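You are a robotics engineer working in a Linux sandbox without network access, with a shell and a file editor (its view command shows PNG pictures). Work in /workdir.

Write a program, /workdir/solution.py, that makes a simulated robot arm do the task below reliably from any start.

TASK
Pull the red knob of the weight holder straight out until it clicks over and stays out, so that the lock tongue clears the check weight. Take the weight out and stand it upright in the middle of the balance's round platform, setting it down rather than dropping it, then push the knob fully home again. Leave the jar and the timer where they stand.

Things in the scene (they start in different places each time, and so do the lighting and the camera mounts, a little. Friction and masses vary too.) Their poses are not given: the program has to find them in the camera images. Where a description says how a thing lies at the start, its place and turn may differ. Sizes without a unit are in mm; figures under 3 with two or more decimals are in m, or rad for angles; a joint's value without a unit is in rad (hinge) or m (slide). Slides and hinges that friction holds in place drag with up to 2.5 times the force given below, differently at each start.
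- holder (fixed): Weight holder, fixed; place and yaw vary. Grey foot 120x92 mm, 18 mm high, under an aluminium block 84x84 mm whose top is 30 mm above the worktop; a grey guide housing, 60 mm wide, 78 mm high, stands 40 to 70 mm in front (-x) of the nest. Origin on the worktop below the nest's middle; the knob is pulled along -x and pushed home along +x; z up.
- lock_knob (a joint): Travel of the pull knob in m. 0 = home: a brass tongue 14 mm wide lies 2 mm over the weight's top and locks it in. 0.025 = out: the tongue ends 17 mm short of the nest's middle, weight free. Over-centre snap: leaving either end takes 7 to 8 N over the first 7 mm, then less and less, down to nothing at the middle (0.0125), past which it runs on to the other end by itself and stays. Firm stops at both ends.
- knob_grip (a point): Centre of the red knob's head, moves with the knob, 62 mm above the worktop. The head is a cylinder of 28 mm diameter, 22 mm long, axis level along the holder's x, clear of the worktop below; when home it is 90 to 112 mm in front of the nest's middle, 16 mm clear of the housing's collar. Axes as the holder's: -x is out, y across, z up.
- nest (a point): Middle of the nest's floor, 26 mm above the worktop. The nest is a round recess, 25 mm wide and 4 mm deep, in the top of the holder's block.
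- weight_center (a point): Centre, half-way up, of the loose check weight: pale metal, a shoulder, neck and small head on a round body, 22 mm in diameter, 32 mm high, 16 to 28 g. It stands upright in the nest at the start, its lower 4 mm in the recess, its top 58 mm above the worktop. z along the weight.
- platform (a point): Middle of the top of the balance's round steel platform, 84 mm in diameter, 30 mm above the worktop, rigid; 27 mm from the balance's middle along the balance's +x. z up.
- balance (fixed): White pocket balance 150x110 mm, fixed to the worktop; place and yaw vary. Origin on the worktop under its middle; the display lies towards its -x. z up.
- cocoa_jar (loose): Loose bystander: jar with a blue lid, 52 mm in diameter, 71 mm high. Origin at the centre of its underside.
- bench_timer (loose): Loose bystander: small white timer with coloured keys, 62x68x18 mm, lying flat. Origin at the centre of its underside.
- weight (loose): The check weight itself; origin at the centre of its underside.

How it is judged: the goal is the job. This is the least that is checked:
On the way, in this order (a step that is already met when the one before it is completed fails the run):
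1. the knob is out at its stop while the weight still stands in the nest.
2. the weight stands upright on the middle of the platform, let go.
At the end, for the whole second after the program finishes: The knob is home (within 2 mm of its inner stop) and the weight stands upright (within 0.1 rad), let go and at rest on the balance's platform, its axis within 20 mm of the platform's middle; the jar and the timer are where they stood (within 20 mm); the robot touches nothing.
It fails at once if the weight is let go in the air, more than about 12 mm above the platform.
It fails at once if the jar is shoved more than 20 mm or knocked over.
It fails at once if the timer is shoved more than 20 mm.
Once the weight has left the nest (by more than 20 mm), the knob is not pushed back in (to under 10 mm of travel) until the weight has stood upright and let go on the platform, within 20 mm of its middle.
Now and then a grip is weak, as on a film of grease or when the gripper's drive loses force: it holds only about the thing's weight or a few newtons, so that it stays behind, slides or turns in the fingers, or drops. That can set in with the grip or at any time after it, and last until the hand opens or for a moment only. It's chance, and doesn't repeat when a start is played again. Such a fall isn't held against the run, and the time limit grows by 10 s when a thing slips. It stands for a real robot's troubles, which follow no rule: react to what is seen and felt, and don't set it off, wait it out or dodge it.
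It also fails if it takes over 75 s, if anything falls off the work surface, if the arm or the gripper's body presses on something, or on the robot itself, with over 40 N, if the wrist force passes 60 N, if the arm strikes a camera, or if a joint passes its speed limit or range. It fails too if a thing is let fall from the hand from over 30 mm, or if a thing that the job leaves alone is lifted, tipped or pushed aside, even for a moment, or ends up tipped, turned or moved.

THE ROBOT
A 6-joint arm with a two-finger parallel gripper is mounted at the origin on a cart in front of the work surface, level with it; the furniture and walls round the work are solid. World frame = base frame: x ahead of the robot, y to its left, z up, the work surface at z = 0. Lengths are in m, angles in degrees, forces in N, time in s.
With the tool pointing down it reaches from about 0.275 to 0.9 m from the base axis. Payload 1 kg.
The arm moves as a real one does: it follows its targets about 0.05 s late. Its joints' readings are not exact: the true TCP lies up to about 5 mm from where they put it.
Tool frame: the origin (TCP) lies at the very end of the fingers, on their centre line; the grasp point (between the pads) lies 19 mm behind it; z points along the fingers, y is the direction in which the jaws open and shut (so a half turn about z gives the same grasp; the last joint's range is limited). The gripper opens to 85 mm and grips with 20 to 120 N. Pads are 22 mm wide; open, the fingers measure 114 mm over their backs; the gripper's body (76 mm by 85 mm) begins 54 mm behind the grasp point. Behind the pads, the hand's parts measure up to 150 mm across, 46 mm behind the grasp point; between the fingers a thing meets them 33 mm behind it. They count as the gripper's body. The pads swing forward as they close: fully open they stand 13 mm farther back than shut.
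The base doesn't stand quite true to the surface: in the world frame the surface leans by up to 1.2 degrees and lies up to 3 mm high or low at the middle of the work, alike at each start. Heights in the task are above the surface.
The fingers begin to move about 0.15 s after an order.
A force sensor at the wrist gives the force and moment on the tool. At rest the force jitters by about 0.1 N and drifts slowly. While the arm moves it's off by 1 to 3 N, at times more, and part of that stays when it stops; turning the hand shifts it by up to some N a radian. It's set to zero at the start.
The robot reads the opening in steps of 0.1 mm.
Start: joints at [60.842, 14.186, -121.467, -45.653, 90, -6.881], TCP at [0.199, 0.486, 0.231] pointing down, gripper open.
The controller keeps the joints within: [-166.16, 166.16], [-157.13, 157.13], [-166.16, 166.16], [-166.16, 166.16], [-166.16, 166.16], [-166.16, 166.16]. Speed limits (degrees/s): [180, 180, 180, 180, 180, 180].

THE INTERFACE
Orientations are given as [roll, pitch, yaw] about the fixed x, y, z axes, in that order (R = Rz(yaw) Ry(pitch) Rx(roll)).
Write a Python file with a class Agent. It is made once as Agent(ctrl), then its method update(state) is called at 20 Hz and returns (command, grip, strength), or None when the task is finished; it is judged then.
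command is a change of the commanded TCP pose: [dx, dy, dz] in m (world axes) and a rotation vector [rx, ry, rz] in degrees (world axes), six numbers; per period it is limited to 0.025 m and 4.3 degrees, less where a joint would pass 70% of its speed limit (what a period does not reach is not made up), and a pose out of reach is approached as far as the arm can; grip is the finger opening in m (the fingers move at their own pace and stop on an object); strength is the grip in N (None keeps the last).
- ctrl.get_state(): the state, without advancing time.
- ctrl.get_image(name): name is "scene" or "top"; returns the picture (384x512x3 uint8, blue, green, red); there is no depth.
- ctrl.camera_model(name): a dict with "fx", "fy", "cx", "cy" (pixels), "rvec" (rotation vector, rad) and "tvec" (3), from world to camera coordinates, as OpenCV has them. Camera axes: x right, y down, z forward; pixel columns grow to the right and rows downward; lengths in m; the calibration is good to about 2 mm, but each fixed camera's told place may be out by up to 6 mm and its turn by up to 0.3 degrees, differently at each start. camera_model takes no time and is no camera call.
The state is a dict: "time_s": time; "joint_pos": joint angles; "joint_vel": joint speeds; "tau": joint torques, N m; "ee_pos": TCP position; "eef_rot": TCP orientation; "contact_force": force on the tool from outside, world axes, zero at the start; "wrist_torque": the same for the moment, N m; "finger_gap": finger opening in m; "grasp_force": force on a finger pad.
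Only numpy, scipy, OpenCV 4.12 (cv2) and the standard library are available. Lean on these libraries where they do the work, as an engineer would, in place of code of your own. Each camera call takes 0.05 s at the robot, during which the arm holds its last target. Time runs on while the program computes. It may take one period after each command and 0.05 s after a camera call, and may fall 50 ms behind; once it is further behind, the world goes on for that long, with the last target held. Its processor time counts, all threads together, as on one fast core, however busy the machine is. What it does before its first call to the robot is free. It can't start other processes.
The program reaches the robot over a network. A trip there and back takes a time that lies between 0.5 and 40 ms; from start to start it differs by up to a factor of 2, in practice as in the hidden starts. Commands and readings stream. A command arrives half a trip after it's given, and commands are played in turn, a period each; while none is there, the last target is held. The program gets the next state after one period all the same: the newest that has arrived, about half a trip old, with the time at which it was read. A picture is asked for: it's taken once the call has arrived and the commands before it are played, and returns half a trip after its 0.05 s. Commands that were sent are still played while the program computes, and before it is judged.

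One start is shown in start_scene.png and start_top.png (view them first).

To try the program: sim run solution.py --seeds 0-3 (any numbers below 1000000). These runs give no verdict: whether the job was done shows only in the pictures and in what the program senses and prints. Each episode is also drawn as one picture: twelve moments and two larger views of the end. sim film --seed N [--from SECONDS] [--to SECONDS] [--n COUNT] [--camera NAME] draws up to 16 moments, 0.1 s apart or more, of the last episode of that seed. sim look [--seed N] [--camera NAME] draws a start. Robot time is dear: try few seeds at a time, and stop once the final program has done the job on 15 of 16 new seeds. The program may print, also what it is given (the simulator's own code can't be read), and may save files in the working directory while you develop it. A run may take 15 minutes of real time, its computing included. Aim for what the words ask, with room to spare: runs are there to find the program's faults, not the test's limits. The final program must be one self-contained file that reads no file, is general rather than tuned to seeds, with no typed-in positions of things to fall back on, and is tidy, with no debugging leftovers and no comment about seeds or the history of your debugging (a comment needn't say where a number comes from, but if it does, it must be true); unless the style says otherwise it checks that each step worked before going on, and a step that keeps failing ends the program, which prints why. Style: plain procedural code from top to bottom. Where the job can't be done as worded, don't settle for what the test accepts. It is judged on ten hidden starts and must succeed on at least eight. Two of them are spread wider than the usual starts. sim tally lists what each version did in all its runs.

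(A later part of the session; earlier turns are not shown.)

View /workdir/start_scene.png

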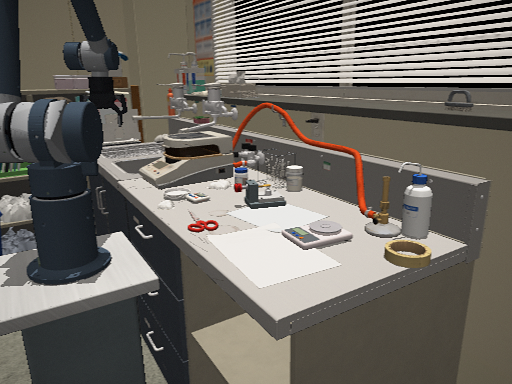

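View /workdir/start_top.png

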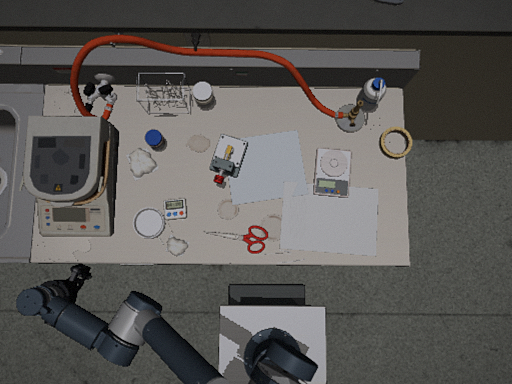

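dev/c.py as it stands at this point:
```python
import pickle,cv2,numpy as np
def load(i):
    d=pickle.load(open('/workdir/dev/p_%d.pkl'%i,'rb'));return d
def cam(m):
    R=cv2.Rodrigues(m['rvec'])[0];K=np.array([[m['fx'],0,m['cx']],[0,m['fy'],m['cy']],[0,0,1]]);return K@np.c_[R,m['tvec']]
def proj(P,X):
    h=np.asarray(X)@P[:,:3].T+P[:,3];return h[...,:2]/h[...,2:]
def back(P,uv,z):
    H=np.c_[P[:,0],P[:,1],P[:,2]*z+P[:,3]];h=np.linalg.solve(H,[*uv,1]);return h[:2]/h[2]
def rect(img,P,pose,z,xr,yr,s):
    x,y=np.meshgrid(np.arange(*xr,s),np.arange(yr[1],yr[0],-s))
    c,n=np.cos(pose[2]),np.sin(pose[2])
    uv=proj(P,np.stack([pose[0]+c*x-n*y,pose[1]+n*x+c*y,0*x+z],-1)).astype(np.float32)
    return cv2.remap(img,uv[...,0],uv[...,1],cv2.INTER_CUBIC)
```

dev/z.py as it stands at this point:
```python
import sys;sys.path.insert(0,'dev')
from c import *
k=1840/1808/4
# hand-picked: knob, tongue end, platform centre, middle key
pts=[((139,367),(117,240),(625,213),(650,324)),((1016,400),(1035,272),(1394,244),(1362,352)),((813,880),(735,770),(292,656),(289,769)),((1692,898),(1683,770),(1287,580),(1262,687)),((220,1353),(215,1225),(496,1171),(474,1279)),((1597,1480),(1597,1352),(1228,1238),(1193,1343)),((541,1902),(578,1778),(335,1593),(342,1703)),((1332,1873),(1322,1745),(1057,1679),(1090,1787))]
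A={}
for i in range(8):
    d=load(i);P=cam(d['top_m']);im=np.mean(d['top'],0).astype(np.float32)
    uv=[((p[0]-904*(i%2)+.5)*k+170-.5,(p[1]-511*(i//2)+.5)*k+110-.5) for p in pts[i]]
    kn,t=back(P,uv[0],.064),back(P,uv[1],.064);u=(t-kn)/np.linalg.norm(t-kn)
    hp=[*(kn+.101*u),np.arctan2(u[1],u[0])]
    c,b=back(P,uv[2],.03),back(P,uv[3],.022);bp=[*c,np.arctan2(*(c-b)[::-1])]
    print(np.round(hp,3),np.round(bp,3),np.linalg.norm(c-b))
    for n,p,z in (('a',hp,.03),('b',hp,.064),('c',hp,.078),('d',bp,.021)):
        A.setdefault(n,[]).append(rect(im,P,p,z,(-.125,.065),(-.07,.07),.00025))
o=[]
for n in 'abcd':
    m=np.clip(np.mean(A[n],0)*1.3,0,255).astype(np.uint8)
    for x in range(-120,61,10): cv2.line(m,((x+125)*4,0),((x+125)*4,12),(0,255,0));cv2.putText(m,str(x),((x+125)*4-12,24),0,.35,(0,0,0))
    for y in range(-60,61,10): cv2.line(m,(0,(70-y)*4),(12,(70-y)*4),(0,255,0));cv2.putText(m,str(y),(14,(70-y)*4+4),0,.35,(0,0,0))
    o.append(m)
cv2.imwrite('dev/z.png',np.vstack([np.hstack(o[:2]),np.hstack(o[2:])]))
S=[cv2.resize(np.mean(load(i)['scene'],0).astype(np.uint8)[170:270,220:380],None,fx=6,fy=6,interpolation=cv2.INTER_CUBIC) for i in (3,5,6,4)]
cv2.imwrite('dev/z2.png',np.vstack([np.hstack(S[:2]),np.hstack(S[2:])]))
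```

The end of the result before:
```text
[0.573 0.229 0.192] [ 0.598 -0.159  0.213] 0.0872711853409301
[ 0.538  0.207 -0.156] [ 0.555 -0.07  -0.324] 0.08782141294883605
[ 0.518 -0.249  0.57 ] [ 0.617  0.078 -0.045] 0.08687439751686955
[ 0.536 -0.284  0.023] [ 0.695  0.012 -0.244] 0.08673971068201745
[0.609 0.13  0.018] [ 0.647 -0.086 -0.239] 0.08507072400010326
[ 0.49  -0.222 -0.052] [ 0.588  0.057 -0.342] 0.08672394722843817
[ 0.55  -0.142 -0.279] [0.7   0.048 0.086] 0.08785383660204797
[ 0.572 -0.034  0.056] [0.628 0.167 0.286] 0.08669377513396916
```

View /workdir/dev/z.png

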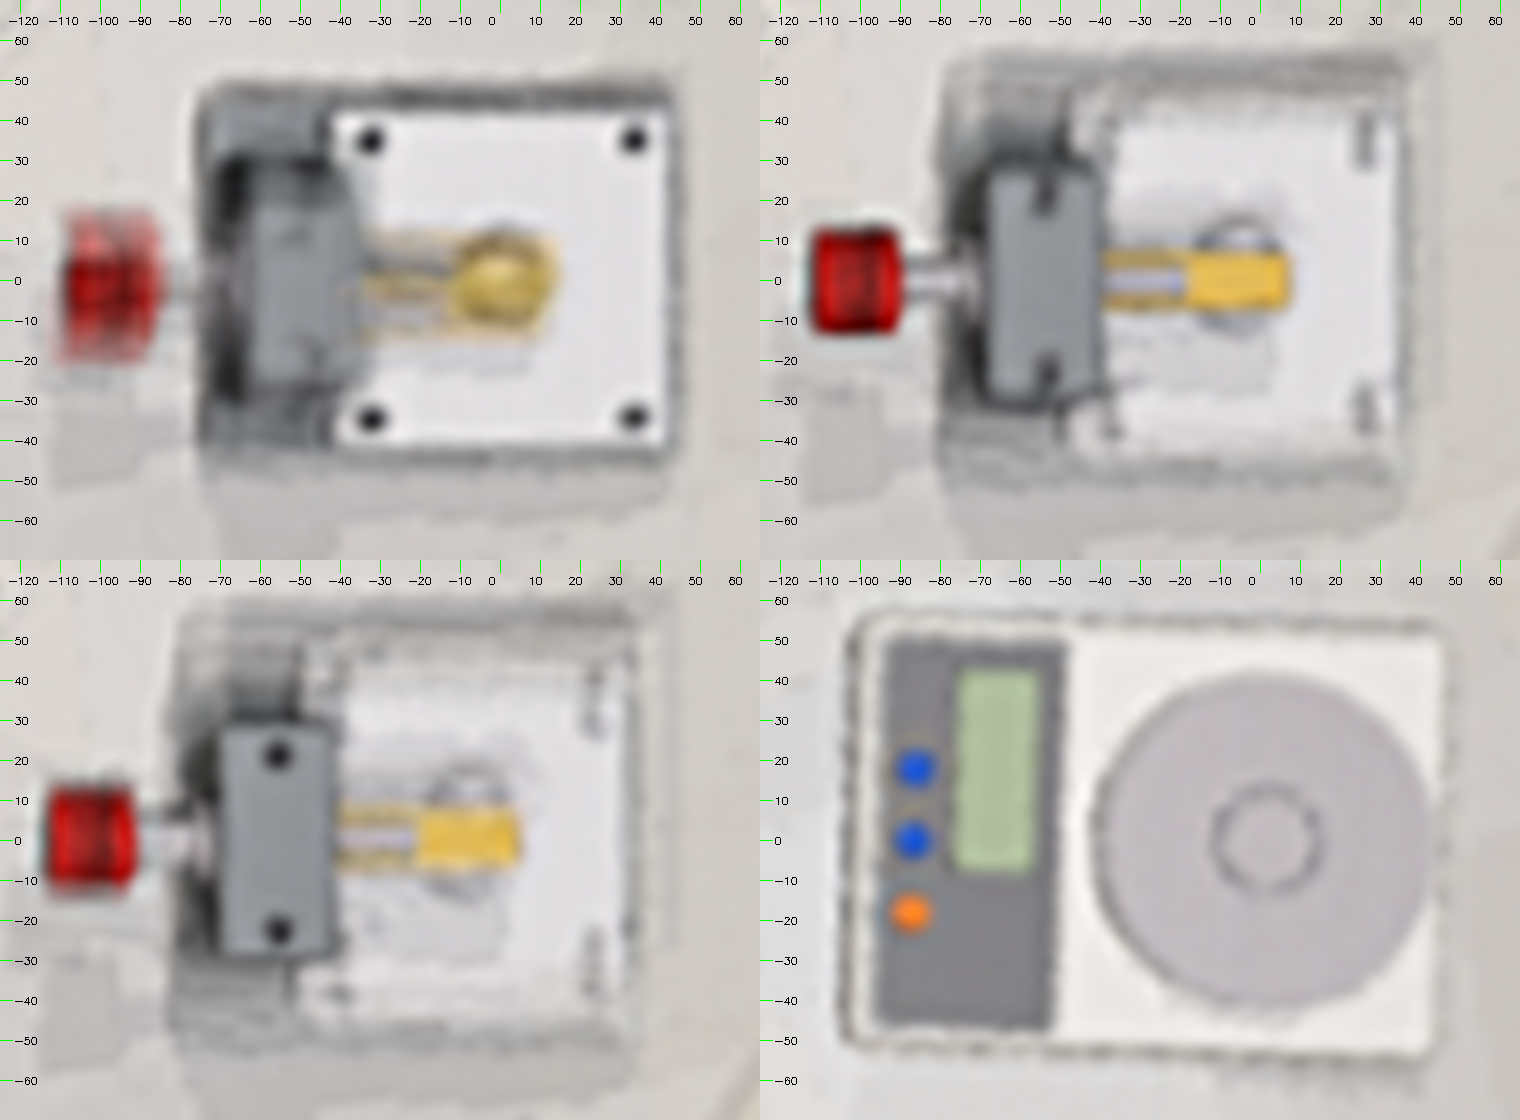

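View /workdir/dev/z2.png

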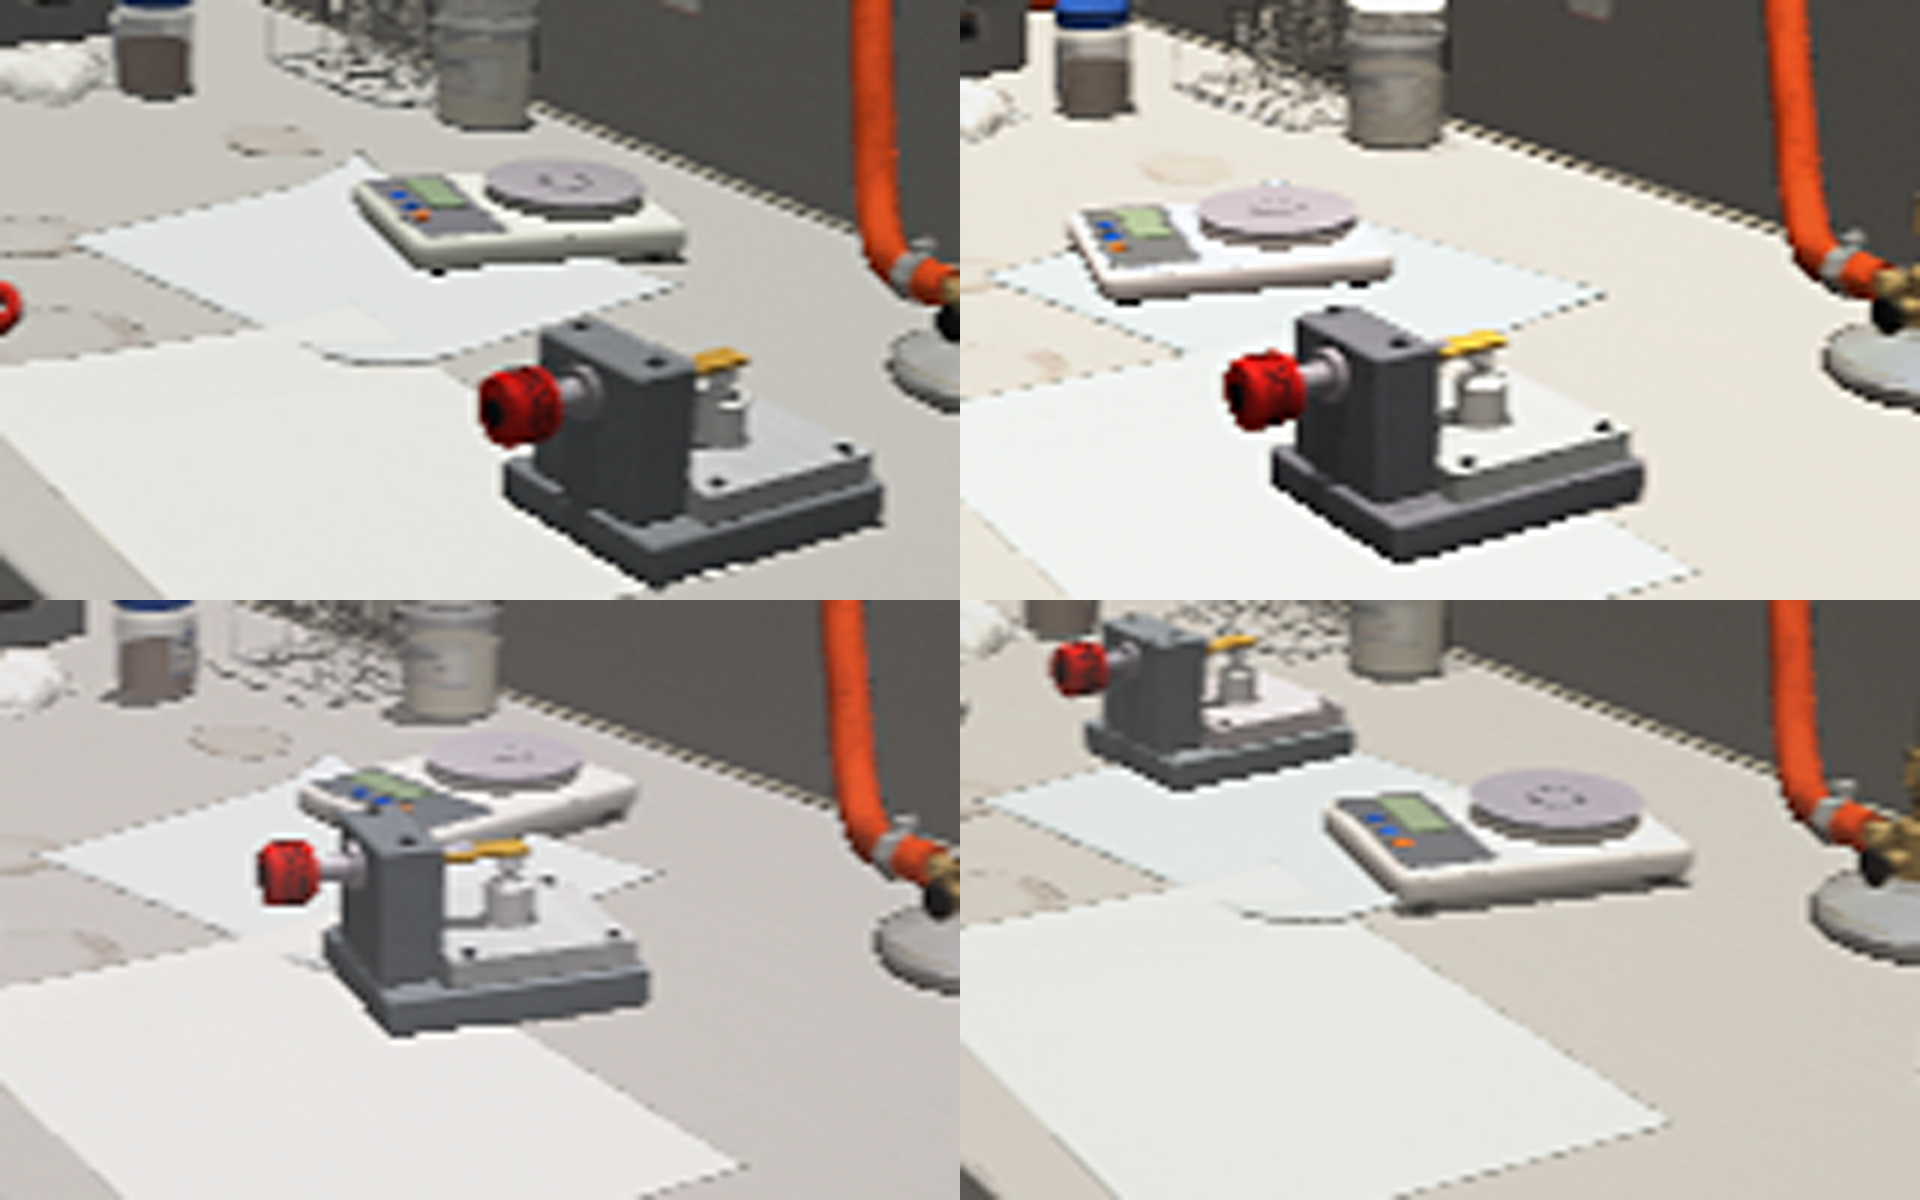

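```bash
cd /workdir; cat > dev/vis.py <<'E'
import cv2
import numpy as np
from scipy import ndimage, optimize
MM = 0.001
BRIGHT, RED, YELLOW, GREEN, BLUE = range(5)

def camera_matrix(model):
    intrinsics = np.array([[model["fx"], 0, model["cx"]], [0, model["fy"], model["cy"]], [0, 0, 1]])
    return intrinsics @ np.c_[cv2.Rodrigues(np.asarray(model["rvec"], float))[0], model["tvec"]]

def project(camera, points):
    h = points @ camera[:, :3].T + camera[:, 3]
    return h[..., :2] / h[..., 2:]

def back_project(camera, pixel, height):
    plane = np.c_[camera[:, :2], camera[:, 2] * height + camera[:, 3]]
    h = np.linalg.solve(plane, [pixel[0], pixel[1], 1.0])
    return h[:2] / h[2]

def to_world(pose, local):
    """Points given in the frame of pose = (x, y, z, yaw), in world coordinates."""
    c, s = np.cos(pose[3]), np.sin(pose[3])
    return np.asarray(local) @ np.array([[c, s, 0], [-s, c, 0], [0, 0, 1]]) + pose[:3]

def colour_maps(image):
    h, w = image.shape[:2]
    white = np.median(image[h // 3:2 * h // 3, w // 4:3 * w // 4].reshape(-1, 3), axis=0)
    b, g, r = cv2.split((image / white).astype(np.float32))
    return np.stack([(b + g + r) / 3, r - np.maximum(g, b), np.minimum(r, g) - b, g - (r + b) / 2, b - np.maximum(r, g)])

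def edge_probes(colour, gain, start, end, z, count):
    """Probes that score when there is more of a colour to the left of an edge than to its right."""
    start, end = np.array(start, float), np.array(end, float)
    along = (end - start) / np.linalg.norm(end - start)
    left = 2.0 * np.array([-along[1], along[0]])
    return [(*(p + side * left), z, colour, side * gain) for p in np.linspace(start, end, count) for side in (1, -1)]

def box_probes(colour, gain, x0, x1, y0, y1, z):
    probes = []
    corners = np.array([(x0, y0), (x1, y0), (x1, y1), (x0, y1)], float)
    for a, b in zip(corners, np.roll(corners, -1, axis=0)):
        length = np.linalg.norm(b - a)
        inset = 3 * (b - a) / length
        probes += edge_probes(colour, gain, a + inset, b - inset, z, int(length / 3))
    return probes

def spot_probes(colour, gain, x, y, z, radius):
    ring = [(x + radius * np.cos(a), y + radius * np.sin(a), z, colour, -gain / 8) for a in np.arange(8) * np.pi / 4]
    return ring + [(x, y, z, colour, gain)]

def holder_pattern():
    probes = box_probes(RED, 1.5, -112, -90, -13, 13, 63)
    probes += box_probes(YELLOW, 1.5, -18, 8, -7, 7, 63)
    probes += edge_probes(BRIGHT, 0.5, (-36, -42), (38, -42), 30, 24)
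    probes += edge_probes(BRIGHT, 0.5, (42, -38), (42, 38), 30, 24)
    probes += edge_probes(BRIGHT, 0.5, (38, 42), (-36, 42), 30, 24)
    for x, y, z in [(33, 34, 30), (-33, 34, 30), (-55, 22, 78)]:
        probes += spot_probes(BRIGHT, -3, x, y, z, 5.5) + spot_probes(BRIGHT, -3, x, -y, z, 5.5)
    return np.array(probes)

def balance_pattern():
    probes = box_probes(BRIGHT, -1, -96, -50, -49, 49, 21)
    probes += box_probes(GREEN, 3, -77, -56, -10, 40, 21)
    probes += spot_probes(BLUE, 6, -87, 16, 22, 8) + spot_probes(BLUE, 6, -87, -2, 22, 8)
    probes += spot_probes(RED, 6, -87, -20, 22, 8)
    return np.array(probes)

def pattern_score(maps, camera, pattern, pose):
    u, v = project(camera, to_world(pose, pattern[:, :3] * MM)).T
    return ndimage.map_coordinates(maps, [pattern[:, 3], v, u], order=1) @ pattern[:, 4]

def blobs(mask, smallest, largest):
    _, _, stats, centres = cv2.connectedComponentsWithStats(mask.astype(np.uint8))
    area = stats[:, cv2.CC_STAT_AREA]
    return centres[(area >= smallest) & (area <= largest)]

def find_pattern(maps, camera, pattern, pixels, anchor):
    def score(p):
        pose = np.array([p[0] * MM, p[1] * MM, 0, np.radians(p[2])])
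        pose[:2] -= to_world(pose * [0, 0, 0, 1], anchor)[:2]
        return pattern_score(maps, camera, pattern, pose), pose
    guesses = [(*back_project(camera, pixel, anchor[2]) / MM, yaw) for pixel in pixels for yaw in range(-180, 180, 3)]
    guesses.sort(key=lambda p: -score(p)[0])
    fits = [optimize.minimize(lambda p: -score(p)[0], g, method="Nelder-Mead",
            options={"initial_simplex": g + 2 * np.eye(4, 3), "xatol": 0.03, "fatol": 0.01}) for g in guesses[:4]]
    return score(min(fits, key=lambda fit: fit.fun).x)
E
cat > dev/t.py <<'E'
import sys,glob,time;sys.path.insert(0,'dev')
from c import *;from vis import *
D=[(np.mean(load(i)['top'],0),cam(load(i)['top_m'])) for i in range(8)]
seen=set()
for f in sorted(glob.glob('pics/look*')+glob.glob('dev/looks/*')+['start_top.png']):
    im=cv2.imread(f)
    if im[350:,440:].mean()<130 and im[:30,300:].std()<35 and im.tobytes() not in seen: seen.add(im.tobytes());D.append((im.astype(float),D[2][1]))
print(len(D));T=[];A={}
for k,(im,P) in enumerate(D):
    t=time.time();m=colour_maps(im)
    r=blobs(m[RED]>.3,25,160);b=blobs(m[BLUE]>.2,2,20)
    s,h=find_pattern(m,P,holder_pattern(),r,np.array([-101,0,64])*MM)
    s2,g=find_pattern(m,P,balance_pattern(),b,np.array([-87,-2,22])*MM)
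    print(k,len(r),len(b),round(s,1),h.round(3),round(s2,1),g.round(3),round(time.time()-t,2))
    a=rect(im.astype(np.float32),P,h[[0,1,3]],.063,(-.125,.065),(-.06,.06),.001);c=rect(im.astype(np.float32),P,g[[0,1,3]],.03,(-.125,.065),(-.06,.06),.001)
    a[60,::4]=(0,255,0);cv2.circle(c,(125,60),42,(0,0,255));T.append(np.hstack([a,c]))
    for n,p,z in (('a',h,.03),('b',h,.063),('c',g,.03),('d',g,.021)):
        A.setdefault(n,[]).append(rect(im.astype(np.float32),P,p[[0,1,3]],z,(-.125,.065),(-.07,.07),.00025))
while len(T)%5:T.append(T[0]*0)
cv2.imwrite('dev/z2.png',np.vstack([np.hstack(T[i:i+5]) for i in range(0,len(T),5)]))
o=[]
for n in 'abcd':
    m=np.clip(np.mean(A[n],0)*1.3,0,255).astype(np.uint8)
    for x in range(-120,61,10): m[::8,(x+125)*4]=(0,160,0);cv2.putText(m,str(x),((x+125)*4-12,24),0,.35,(0,0,0))
    for y in range(-60,61,10): m[(70-y)*4,::8]=(0,160,0);cv2.putText(m,str(y),(14,(70-y)*4+4),0,.35,(0,0,0))
    o.append(m)
cv2.imwrite('dev/z.png',np.vstack([np.hstack(o[:2]),np.hstack(o[2:])]))
E
python3 dev/t.py
```

View /workdir/dev/z.png

View /workdir/dev/z2.png

```text
49
0 3 7 66.8 [0.574 0.23  0.    0.2  ] 63.3 [ 0.599 -0.159  0.     0.181] 0.66
1 3 7 52.6 [ 0.538  0.207  0.    -0.155] 59.7 [ 0.555 -0.07   0.    -0.355] 0.5
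2 3 7 59.9 [ 0.518 -0.25   0.     0.576] 56.5 [ 0.617  0.078  0.    -0.081] 0.44
3 3 7 57.1 [ 0.536 -0.285  0.     0.017] 49.4 [ 0.695  0.012  0.    -0.271] 0.48
4 3 7 56.3 [0.609 0.13  0.    0.032] 51.5 [ 0.649 -0.086  0.    -0.261] 0.42
5 3 7 63.2 [ 0.49  -0.223  0.    -0.047] 44.4 [ 0.588  0.056  0.    -0.368] 0.47
6 3 7 46.3 [ 0.551 -0.143  0.    -0.279] 37.9 [0.699 0.049 0.    0.077] 0.46
7 3 7 63.0 [ 0.572 -0.033  0.     0.066] 59.0 [0.629 0.167 0.    0.259] 0.51
8 3 7 44.2 [ 0.469 -0.218  0.    -0.047] 42.8 [ 0.563  0.054  0.    -0.367] 0.43
9 3 7 36.4 [ 0.533 -0.136  0.    -0.32 ] 37.0 [0.685 0.045 0.    0.032] 0.47
10 3 7 61.1 [ 0.56  -0.015  0.     0.068] 57.9 [0.619 0.185 0.    0.252] 0.5
11 3 7 47.5 [0.527 0.199 0.    0.268] 37.3 [ 0.601 -0.126  0.    -0.095] 0.43
12 3 7 37.3 [ 0.668 -0.05   0.     0.544] 33.5 [0.633 0.183 0.    0.311] 0.48
13 3 7 42.3 [ 0.518  0.198  0.    -0.145] 54.1 [ 0.538 -0.072  0.    -0.337] 0.42
14 3 7 35.7 [ 0.558  0.056  0.    -0.264] 47.9 [ 0.56  -0.133  0.     0.282] 0.44
15 3 7 43.0 [ 0.55   0.049  0.    -0.285] 61.7 [ 0.49  -0.25   0.    -0.322] 0.49
16 3 7 38.2 [ 0.474 -0.273  0.    -0.28 ] 47.3 [ 0.605  0.134  0.    -0.355] 0.46
17 3 7 54.0 [ 0.647  0.152  0.    -0.04 ] 56.4 [ 0.562 -0.141  0.    -0.218] 0.45
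18 3 7 50.9 [ 0.657 -0.098  0.     0.814] 67.4 [0.518 0.183 0.    0.178] 0.47
19 3 7 59.5 [ 0.518 -0.25   0.     0.576] 56.1 [ 0.617  0.078  0.    -0.08 ] 0.53
20 3 7 37.8 [ 0.645  0.206  0.    -0.42 ] 26.7 [ 0.539 -0.178  0.    -0.129] 0.42
21 3 7 48.8 [ 0.493 -0.245  0.    -0.019] 45.3 [0.585 0.15  0.    0.274] 0.48
22 3 7 60.8 [ 0.677  0.047  0.    -0.396] 47.6 [ 0.557 -0.102  0.     0.09 ] 0.46
23 3 7 39.1 [ 0.508 -0.209  0.    -0.402] 55.3 [0.614 0.139 0.    0.064] 0.5
24 3 7 39.2 [ 0.56  -0.251  0.    -0.769] 51.4 [0.569 0.076 0.    0.035] 0.48
25 3 7 48.6 [ 0.52  -0.285  0.     0.007] 48.2 [ 0.677  0.006  0.    -0.277] 0.46
26 3 7 54.1 [0.571 0.136 0.    0.046] 51.3 [ 0.612 -0.079  0.    -0.247] 0.46
27 3 7 40.2 [ 0.516 -0.106  0.    -0.158] 77.3 [0.609 0.182 0.    0.389] 0.45
28 3 7 17.3 [0.734 0.597 0.    1.209] 38.7 [ 0.611 -0.054  0.     0.184] 0.45
29 3 7 42.2 [ 0.525 -0.049  0.     0.257] 48.6 [0.654 0.136 0.    0.239] 0.47
30 3 7 39.3 [ 0.69   0.024  0.    -0.296] 59.3 [ 0.545 -0.103  0.    -0.272] 0.43
31 2 7 19.1 [0.755 0.585 0.    1.21 ] 37.9 [ 0.695  0.106  0.    -0.345] 0.4
32 3 7 39.0 [ 0.561  0.11   0.    -0.   ] 32.8 [ 0.46  -0.227  0.     0.188] 0.49
33 3 7 39.9 [0.668 0.014 0.    0.172] 53.4 [ 0.542 -0.145  0.    -0.277] 0.53
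34 3 7 37.4 [ 0.567 -0.049  0.    -0.395] 48.2 [ 0.658  0.198  0.    -0.275] 0.59
35 3 7 54.9 [ 0.491  0.234  0.    -0.239] 39.7 [ 0.518 -0.05   0.     0.37 ] 0.54
36 3 7 48.3 [0.589 0.228 0.    0.028] 61.9 [ 0.521 -0.207  0.    -0.113] 0.5
37 3 7 35.9 [ 0.541  0.089  0.    -0.125] 54.3 [ 0.57  -0.214  0.    -0.343] 0.5
38 3 7 41.1 [ 0.617 -0.083  0.     0.23 ] 40.6 [ 0.539  0.12   0.    -0.278] 0.46
39 3 7 38.1 [ 0.487 -0.239  0.    -0.648] 42.0 [0.53  0.106 0.    0.126] 0.53
40 3 7 41.5 [ 0.488 -0.257  0.    -0.101] 55.3 [0.52  0.118 0.    0.024] 0.49
41 3 7 43.3 [ 0.634  0.164  0.    -0.262] 42.5 [ 0.569 -0.104  0.     0.328] 0.45
42 3 7 48.2 [ 0.496 -0.307  0.     0.312] 45.1 [0.66  0.115 0.    0.305] 0.47
43 3 7 42.9 [ 0.551  0.031  0.    -0.278] 45.7 [ 0.569 -0.259  0.     0.292] 0.51
44 3 7 48.1 [ 0.509 -0.114  0.     0.146] 54.4 [ 0.615  0.175  0.    -0.384] 0.44
45 3 7 42.7 [ 0.599  0.037  0.    -0.164] 47.3 [ 0.6   -0.228  0.    -0.021] 0.42
46 3 7 50.4 [ 0.649 -0.079  0.     0.201] 52.0 [ 0.631  0.069  0.    -0.219] 0.54
47 3 7 50.5 [ 0.534 -0.179  0.    -0.552] 47.6 [ 0.552  0.141  0.    -0.166] 0.51
48 3 7 43.9 [ 0.61   0.121  0.    -0.333] 48.6 [ 0.564 -0.192  0.    -0.126] 0.54
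[ WARN:0@58.362] global loadsave.cpp:1063 imwrite_ Unsupported depth image for selected encoder is fallbacked to CV_8U.
```

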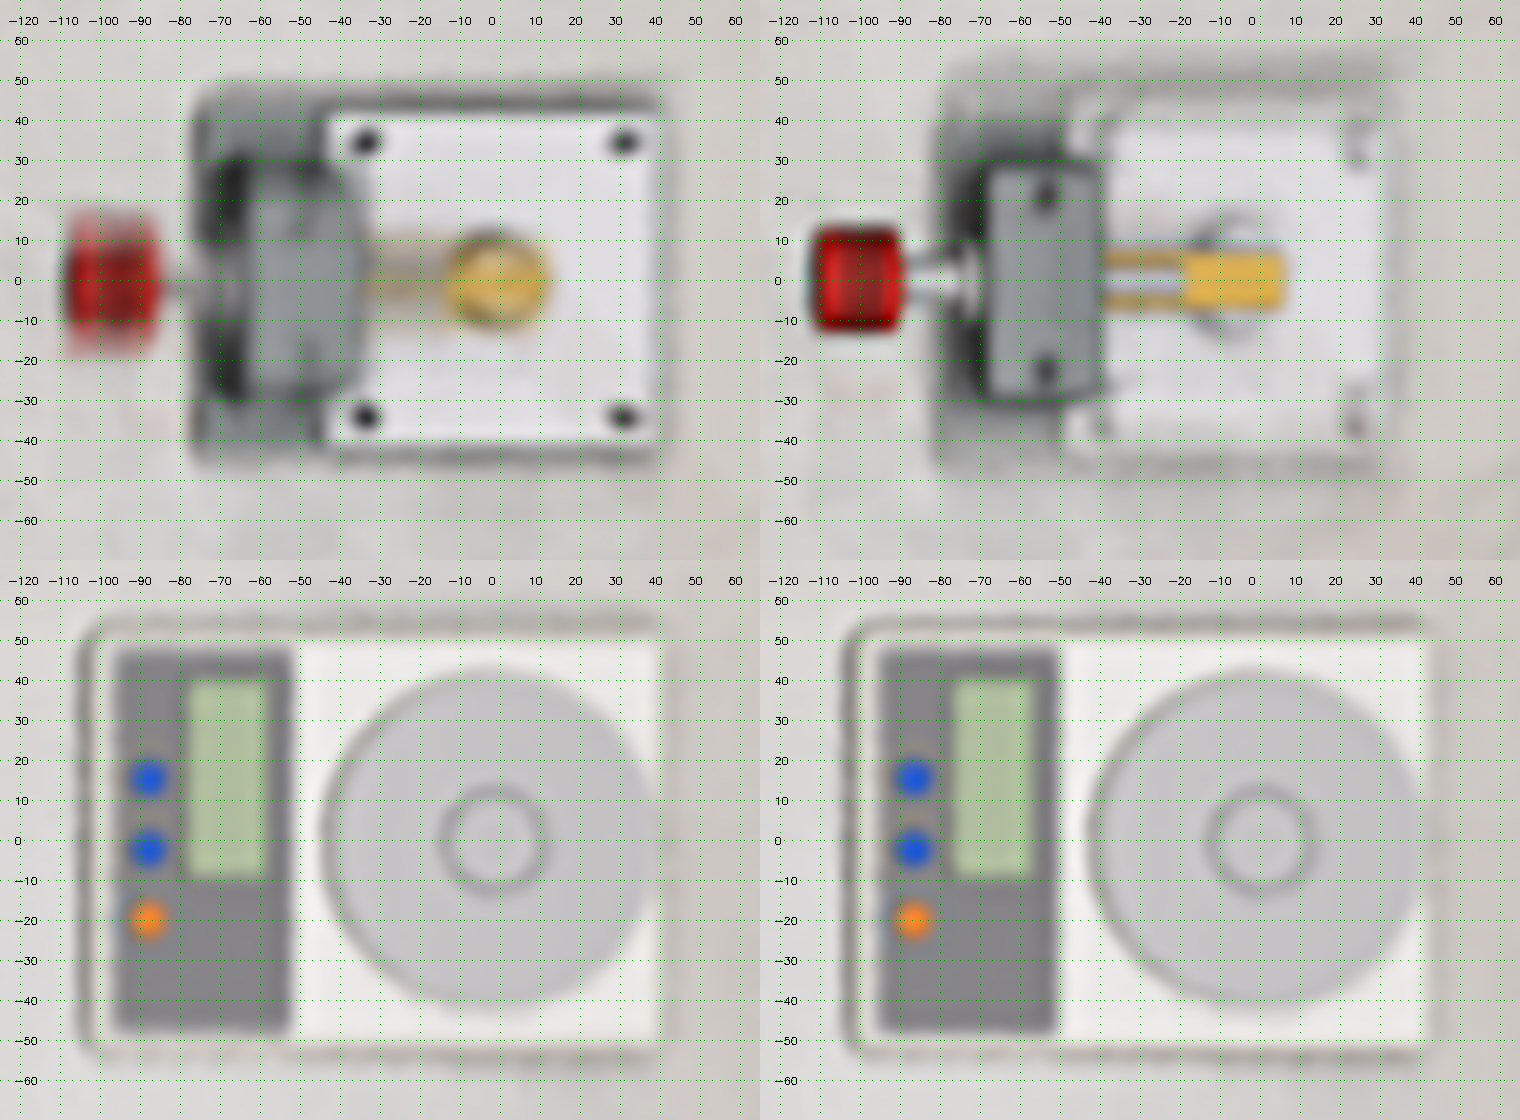

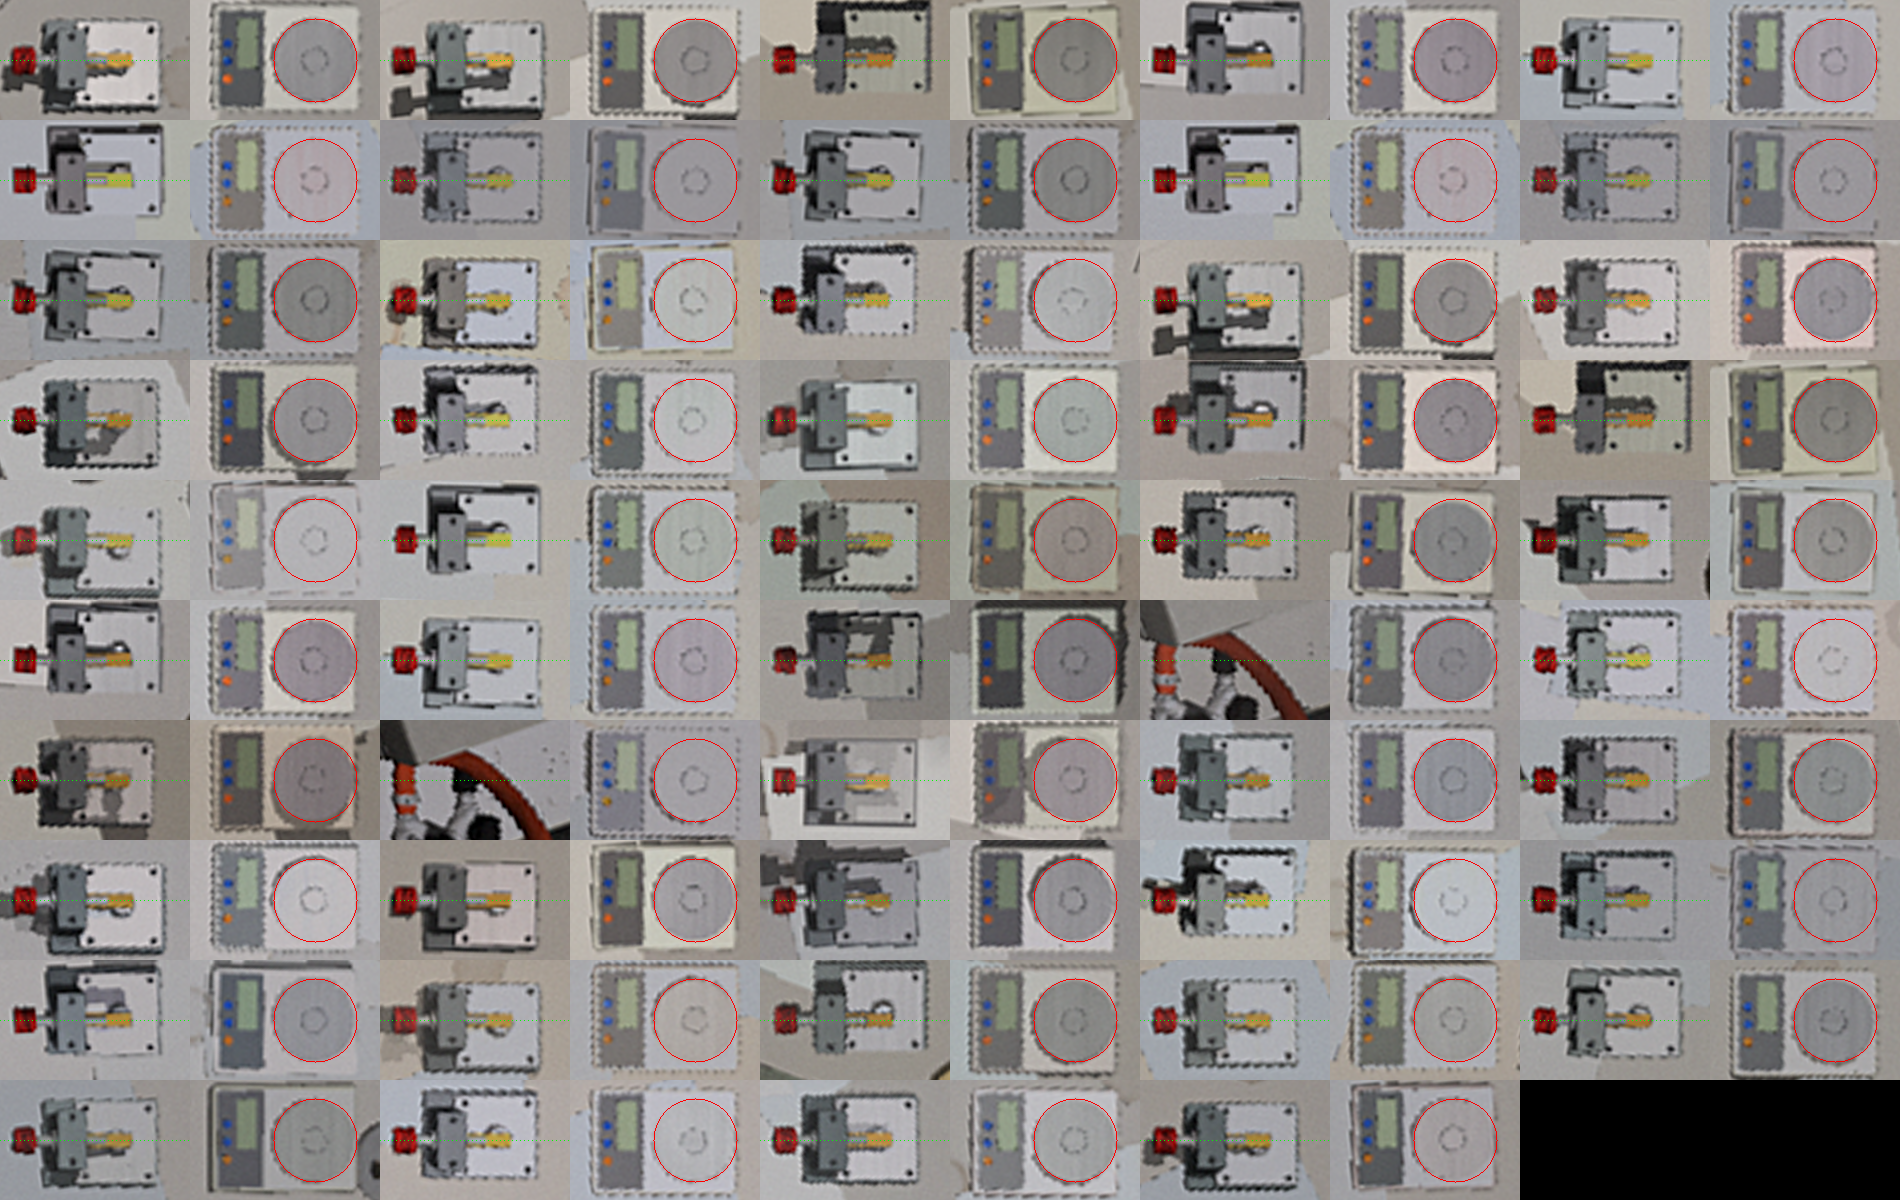

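```bash
cd /workdir; sed -i 's/m\[RED\]>.3,25,160/m[RED]>.15,25,200/; s/m\[BLUE\]>.2,2,20/m[BLUE]>.15,2,30/' dev/t.py; python3 dev/t.py 2>/dev/null | awk '{printf "%s:%s,%s,%s ", $1,$2,$3,$4}'
cat dev/vis.py > dev/n1.py; cat >> dev/n1.py <<'E'

from scipy.spatial.transform import Rotation
import pickle, time
DT=0.05
UP=np.array([0,0,1.])
LOG=[];IM={}
class Arm: pass
def down(yaw): return Rotation.from_euler('xyz',[np.pi,0,yaw])
def step(arm,move=np.zeros(3),turn=np.zeros(3)):
    arm.aim=arm.aim+move; arm.aim_rot=Rotation.from_rotvec(turn)*arm.aim_rot
    s=yield (np.r_[move,np.degrees(turn)],arm.grip,arm.strength)
    read(arm,s)
def read(arm,s):
    arm.pos=np.array(s['ee_pos']);arm.rot=Rotation.from_euler('xyz',s['eef_rot'],degrees=True);arm.force=np.array(s['contact_force']);arm.gap=s['finger_gap'];arm.t=s['time_s']
    if hasattr(arm,'aim'): LOG.append(dict(s,aim=arm.aim.copy(),tag=arm.tag,grip=arm.grip))
def wait(arm,t):
    for _ in range(round(t/DT)): yield from step(arm)
def move(arm,goal,rot=None,speed=.35,accel=1.2):
    d=goal-arm.aim; r=np.zeros(3) if rot is None else (rot*arm.aim_rot.inv()).as_rotvec()
    L=np.linalg.norm(d)
    T=max(1.57*L/speed,np.sqrt(4.93*L/accel),1.57*np.linalg.norm(r)/1.2,.1);n=int(np.ceil(T/DT))
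    for f in np.diff((1-np.cos(np.linspace(0,np.pi,n+1)))/2): yield from step(arm,d*f,r*f)
def touch(arm,u,dist,speed=.012,thr=4):
    yield from wait(arm,.2)
    f0=arm.force
    for i in range(int(dist/speed/DT)):
        yield from step(arm,u*speed*DT)
        if (f0-arm.force)@u>thr:
            p=arm.pos; yield from wait(arm,.3); print(arm.tag,'touch',round(arm.t,2),(arm.force-f0).round(1)); return p
    print('no touch')
def clasp(arm,across,size,start):
    yield from wait(arm,.2)
    f0=arm.force
    for i in range(60):
        f=(arm.force-f0)@across
        if abs(f)<4: arm.grip=max(arm.grip-.0015,size-.008)
        yield from step(arm,across*np.clip(np.sign(f)*max(abs(f)-1,0)*.00004,-.0008,.0008))
        if arm.grip<=size-.008 and abs(f)<1.5: break
    arm.grip=0
    yield from wait(arm,.3)
    print(arm.tag,'clasp',round(arm.t,2),arm.gap,(arm.force-f0).round(1))
def snap(ctrl,tag):
    IM[tag]={n:np.mean([ctrl.get_image(n) for _ in range(2)],0).astype(np.uint8) for n in('top','scene')}
def job(ctrl):
    arm=Arm();arm.tag='start';read(arm,ctrl.get_state());arm.aim=arm.pos;arm.aim_rot=arm.rot;arm.grip=.012;arm.strength=20
    home,home_rot=arm.pos,arm.rot
    snap(ctrl,'start');P=camera_matrix(ctrl.camera_model('top'));m=colour_maps(IM['start']['top'])
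    s,h=find_pattern(m,P,holder_pattern(),blobs(m[RED]>.15,25,200),np.array([-101,0,64])*MM)
    s2,g=find_pattern(m,P,balance_pattern(),blobs(m[BLUE]>.15,2,30),np.array([-87,-2,22])*MM)
    h0=h.copy();print(h,g)
    H=lambda *p:to_world(h,np.array(p)*MM)
    X=H(1000,0,0)-H(0,0,0);Y=np.cross(UP,X)
    yield from move(arm,H(-55,0,170),down(h[3]),speed=.45)
    yield from move(arm,H(-55,0,96));arm.tag='z'
    p=yield from touch(arm,-UP,.035);h[2]=p[2]-.078
    arm.tag='mv';yield from move(arm,H(-55,0,92));yield from move(arm,H(-143,0,92));yield from move(arm,H(-143,0,52));arm.tag='x'
    p=yield from touch(arm,X,.04);h[:3]+=X*((p-H(-123,0,0))@X)
    arm.tag='mv';arm.grip=.066;yield from move(arm,H(-127,0,52));yield from wait(arm,.6);yield from move(arm,H(-101,0,49));arm.tag='y'
    yield from clasp(arm,Y,.028,.066);h[:3]+=Y*((arm.pos-H(0,0,0))@Y);print('corr',(h-h0)/MM)
    arm.tag='pull';arm.strength=40;yield from wait(arm,.2);f0=arm.force;p0=arm.pos
    for i in range(50):
        f=arm.force-f0;tr=(p0-arm.pos)@X
        if tr>.02 and f@X>12: break
        yield from step(arm,-X*(.001 if tr<.018 else .0005)+(f-X*(f@X))*.00002)
    print('pull',tr,f@X,arm.gap)
    yield from step(arm,X*.001);arm.tag='mv';arm.grip=.046;arm.strength=20;yield from wait(arm,.4)
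    yield from move(arm,H(-126,0,95));yield from move(arm,H(0,0,95));yield from move(arm,H(0,0,34));arm.tag='w'
    yield from clasp(arm,Y,.022,.046);print('weight off',(arm.pos-H(0,0,34))@Y/MM)
    arm.tag='carry';yield from move(arm,arm.aim+UP*.022);yield from wait(arm,.2);snap(ctrl,'held')
    g[:3]+=(h-h0)[:3]
    yield from move(arm,g[:3]+UP*.056);arm.tag='set'
    p=yield from touch(arm,-UP,.035,speed=.015);print('set z',(p[2]-g[2])/MM,arm.gap)
    arm.tag='mv';yield from step(arm,UP*.0005);arm.grip=.046;yield from wait(arm,.5);yield from move(arm,arm.aim+UP*.12)
    yield from move(arm,home,home_rot,speed=.45);yield from wait(arm,.2);snap(ctrl,'placed');arm.grip=.012
    yield from move(arm,H(-155,0,150),down(h[3]),speed=.45);yield from move(arm,H(-155,0,52));arm.tag='push'
    yield from move(arm,H(-130,0,52),speed=.03)
    p=yield from touch(arm,X,.015);print('home',(p-H(-123,0,0))@X/MM)
    arm.tag='mv';yield from move(arm,H(-135,0,52));yield from move(arm,H(-135,0,150))
    pickle.dump(dict(log=LOG,im=IM,h=h,h0=h0,g=g,cam={n:ctrl.camera_model(n) for n in('top','scene')}),open('/workdir/dev/n_%d.pkl'%round(h0[1]*1000),'wb'))
class Agent:
    def __init__(s,ctrl): s.job=job(ctrl);s.first=True
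    def update(s,state):
        try:
            if s.first: s.first=False;return next(s.job)
            return s.job.send(state)
        except StopIteration: return None
E
time sim run dev/n1.py --seeds 0-1; ls dev/*.pkl; ls -t pics | head -3
```

```text
49:,, 0:6,7,66.8 1:4,7,52.6 2:6,7,59.9 3:6,7,57.1 4:3,7,56.3 5:3,7,63.2 6:3,7,46.3 7:3,7,63.0 8:3,7,44.3 9:3,7,36.4 10:3,7,61.1 11:3,54,47.5 12:3,7,37.3 13:4,7,42.3 14:6,7,35.7 15:6,7,43.0 16:3,7,38.2 17:6,7,54.0 18:6,7,50.9 19:6,7,59.5 20:3,7,37.8 21:3,7,48.8 22:3,11,60.8 23:6,7,39.1 24:4,7,39.2 25:6,7,48.6 26:3,7,54.1 27:4,7,40.2 28:4,7,38.2 29:3,7,42.2 30:6,8,39.3 31:3,7,47.9 32:6,7,39.0 33:6,7,39.9 34:4,7,37.4 35:6,7,54.9 36:4,7,48.3 37:7,7,35.9 38:3,7,41.1 39:4,7,38.1 40:5,7,41.5 41:4,7,43.3 42:4,7,48.2 43:4,7,42.9 44:4,7,48.1 45:4,7,42.7 46:3,7,50.4 47:4,7,50.5 48:4,7,43.9 seed 0: ran (33.66 s, 0.15 s of it while the program computed)
  peaks (forces smoothed over 0.04 s; joint_speed as a share of its limit): {'wrist_N': 21.26, 'joint_speed': 0.33}
  printed:
    [0.57414241 0.22976092 0.         0.2002676 ] [ 0.59852155 -0.15872946  0.          0.18042691]
    z touch 4.81 [-6.4 -2.6 10.4]
    x touch 7.81 [-9.5 -2.2 10.4]
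    y clasp 11.91 0.027429000000000002 [-4.9 -2.4  7.1]
    corr [-7.30264507 -2.92648274 -1.54032753  0.        ]
    pull 0.025120569787214917 12.980013829170838 0.026691000000000003
    w clasp 17.71 0.020172000000000002 [ 0.1  0.2 -0.1]
    weight off 1.1579060990835566
    set touch 22.52 [-1.3  1.   7.9]
    set z 33.440354728144975 0.020172000000000002
    push touch 31.44 [-10.   -3.5  10.5]
    home -0.016635352730331284
seed 1: ran (37.08 s, 0.14 s of it while the program computed)
  peaks (forces smoothed over 0.04 s; joint_speed as a share of its limit): {'wrist_N': 22.65, 'joint_speed': 0.47}
  printed:
    [ 0.51822075 -0.24954161  0.          0.57671339] [ 0.61702363  0.07768824  0.         -0.08081294]
    z touch 6.81 [-6.7  4.6 12.9]
    x touch 10.26 [-6.7 -1.2  4.1]
    y clasp 14.66 0.027306 [-0.8 -2.   9.5]
    corr [ 2.5307806  -8.116262   -9.00259862  0.        ]
    pull 0.024925557806929354 12.873924842383401 0.026568
    w clasp 20.91 0.020049 [-0.1 -0.4  0.6]
    weight off 0.2829426206115027
    set touch 24.78 [-1.  -0.1  7.2]
    set z 44.49384369067525 0.020049
    push touch 34.87 [-7.7 -1.1  5.5]
    home -0.09667615444646027
seed 0 drawn, picture: /workdir/pics/film_10_0.png
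seed 1 drawn, picture: /workdir/pics/film_10_1.png
2 run
dev/n_-250.pkl
dev/n_230.pkl
dev/p_0.pkl
dev/p_1.pkl
dev/p_2.pkl
dev/p_3.pkl
dev/p_4.pkl
dev/p_5.pkl
dev/p_6.pkl
dev/p_7.pkl
film_10_1.png
film_10_0.png
look_82.png

real	2m13.847s
user	0m0.089s
sys	0m0.038s
```

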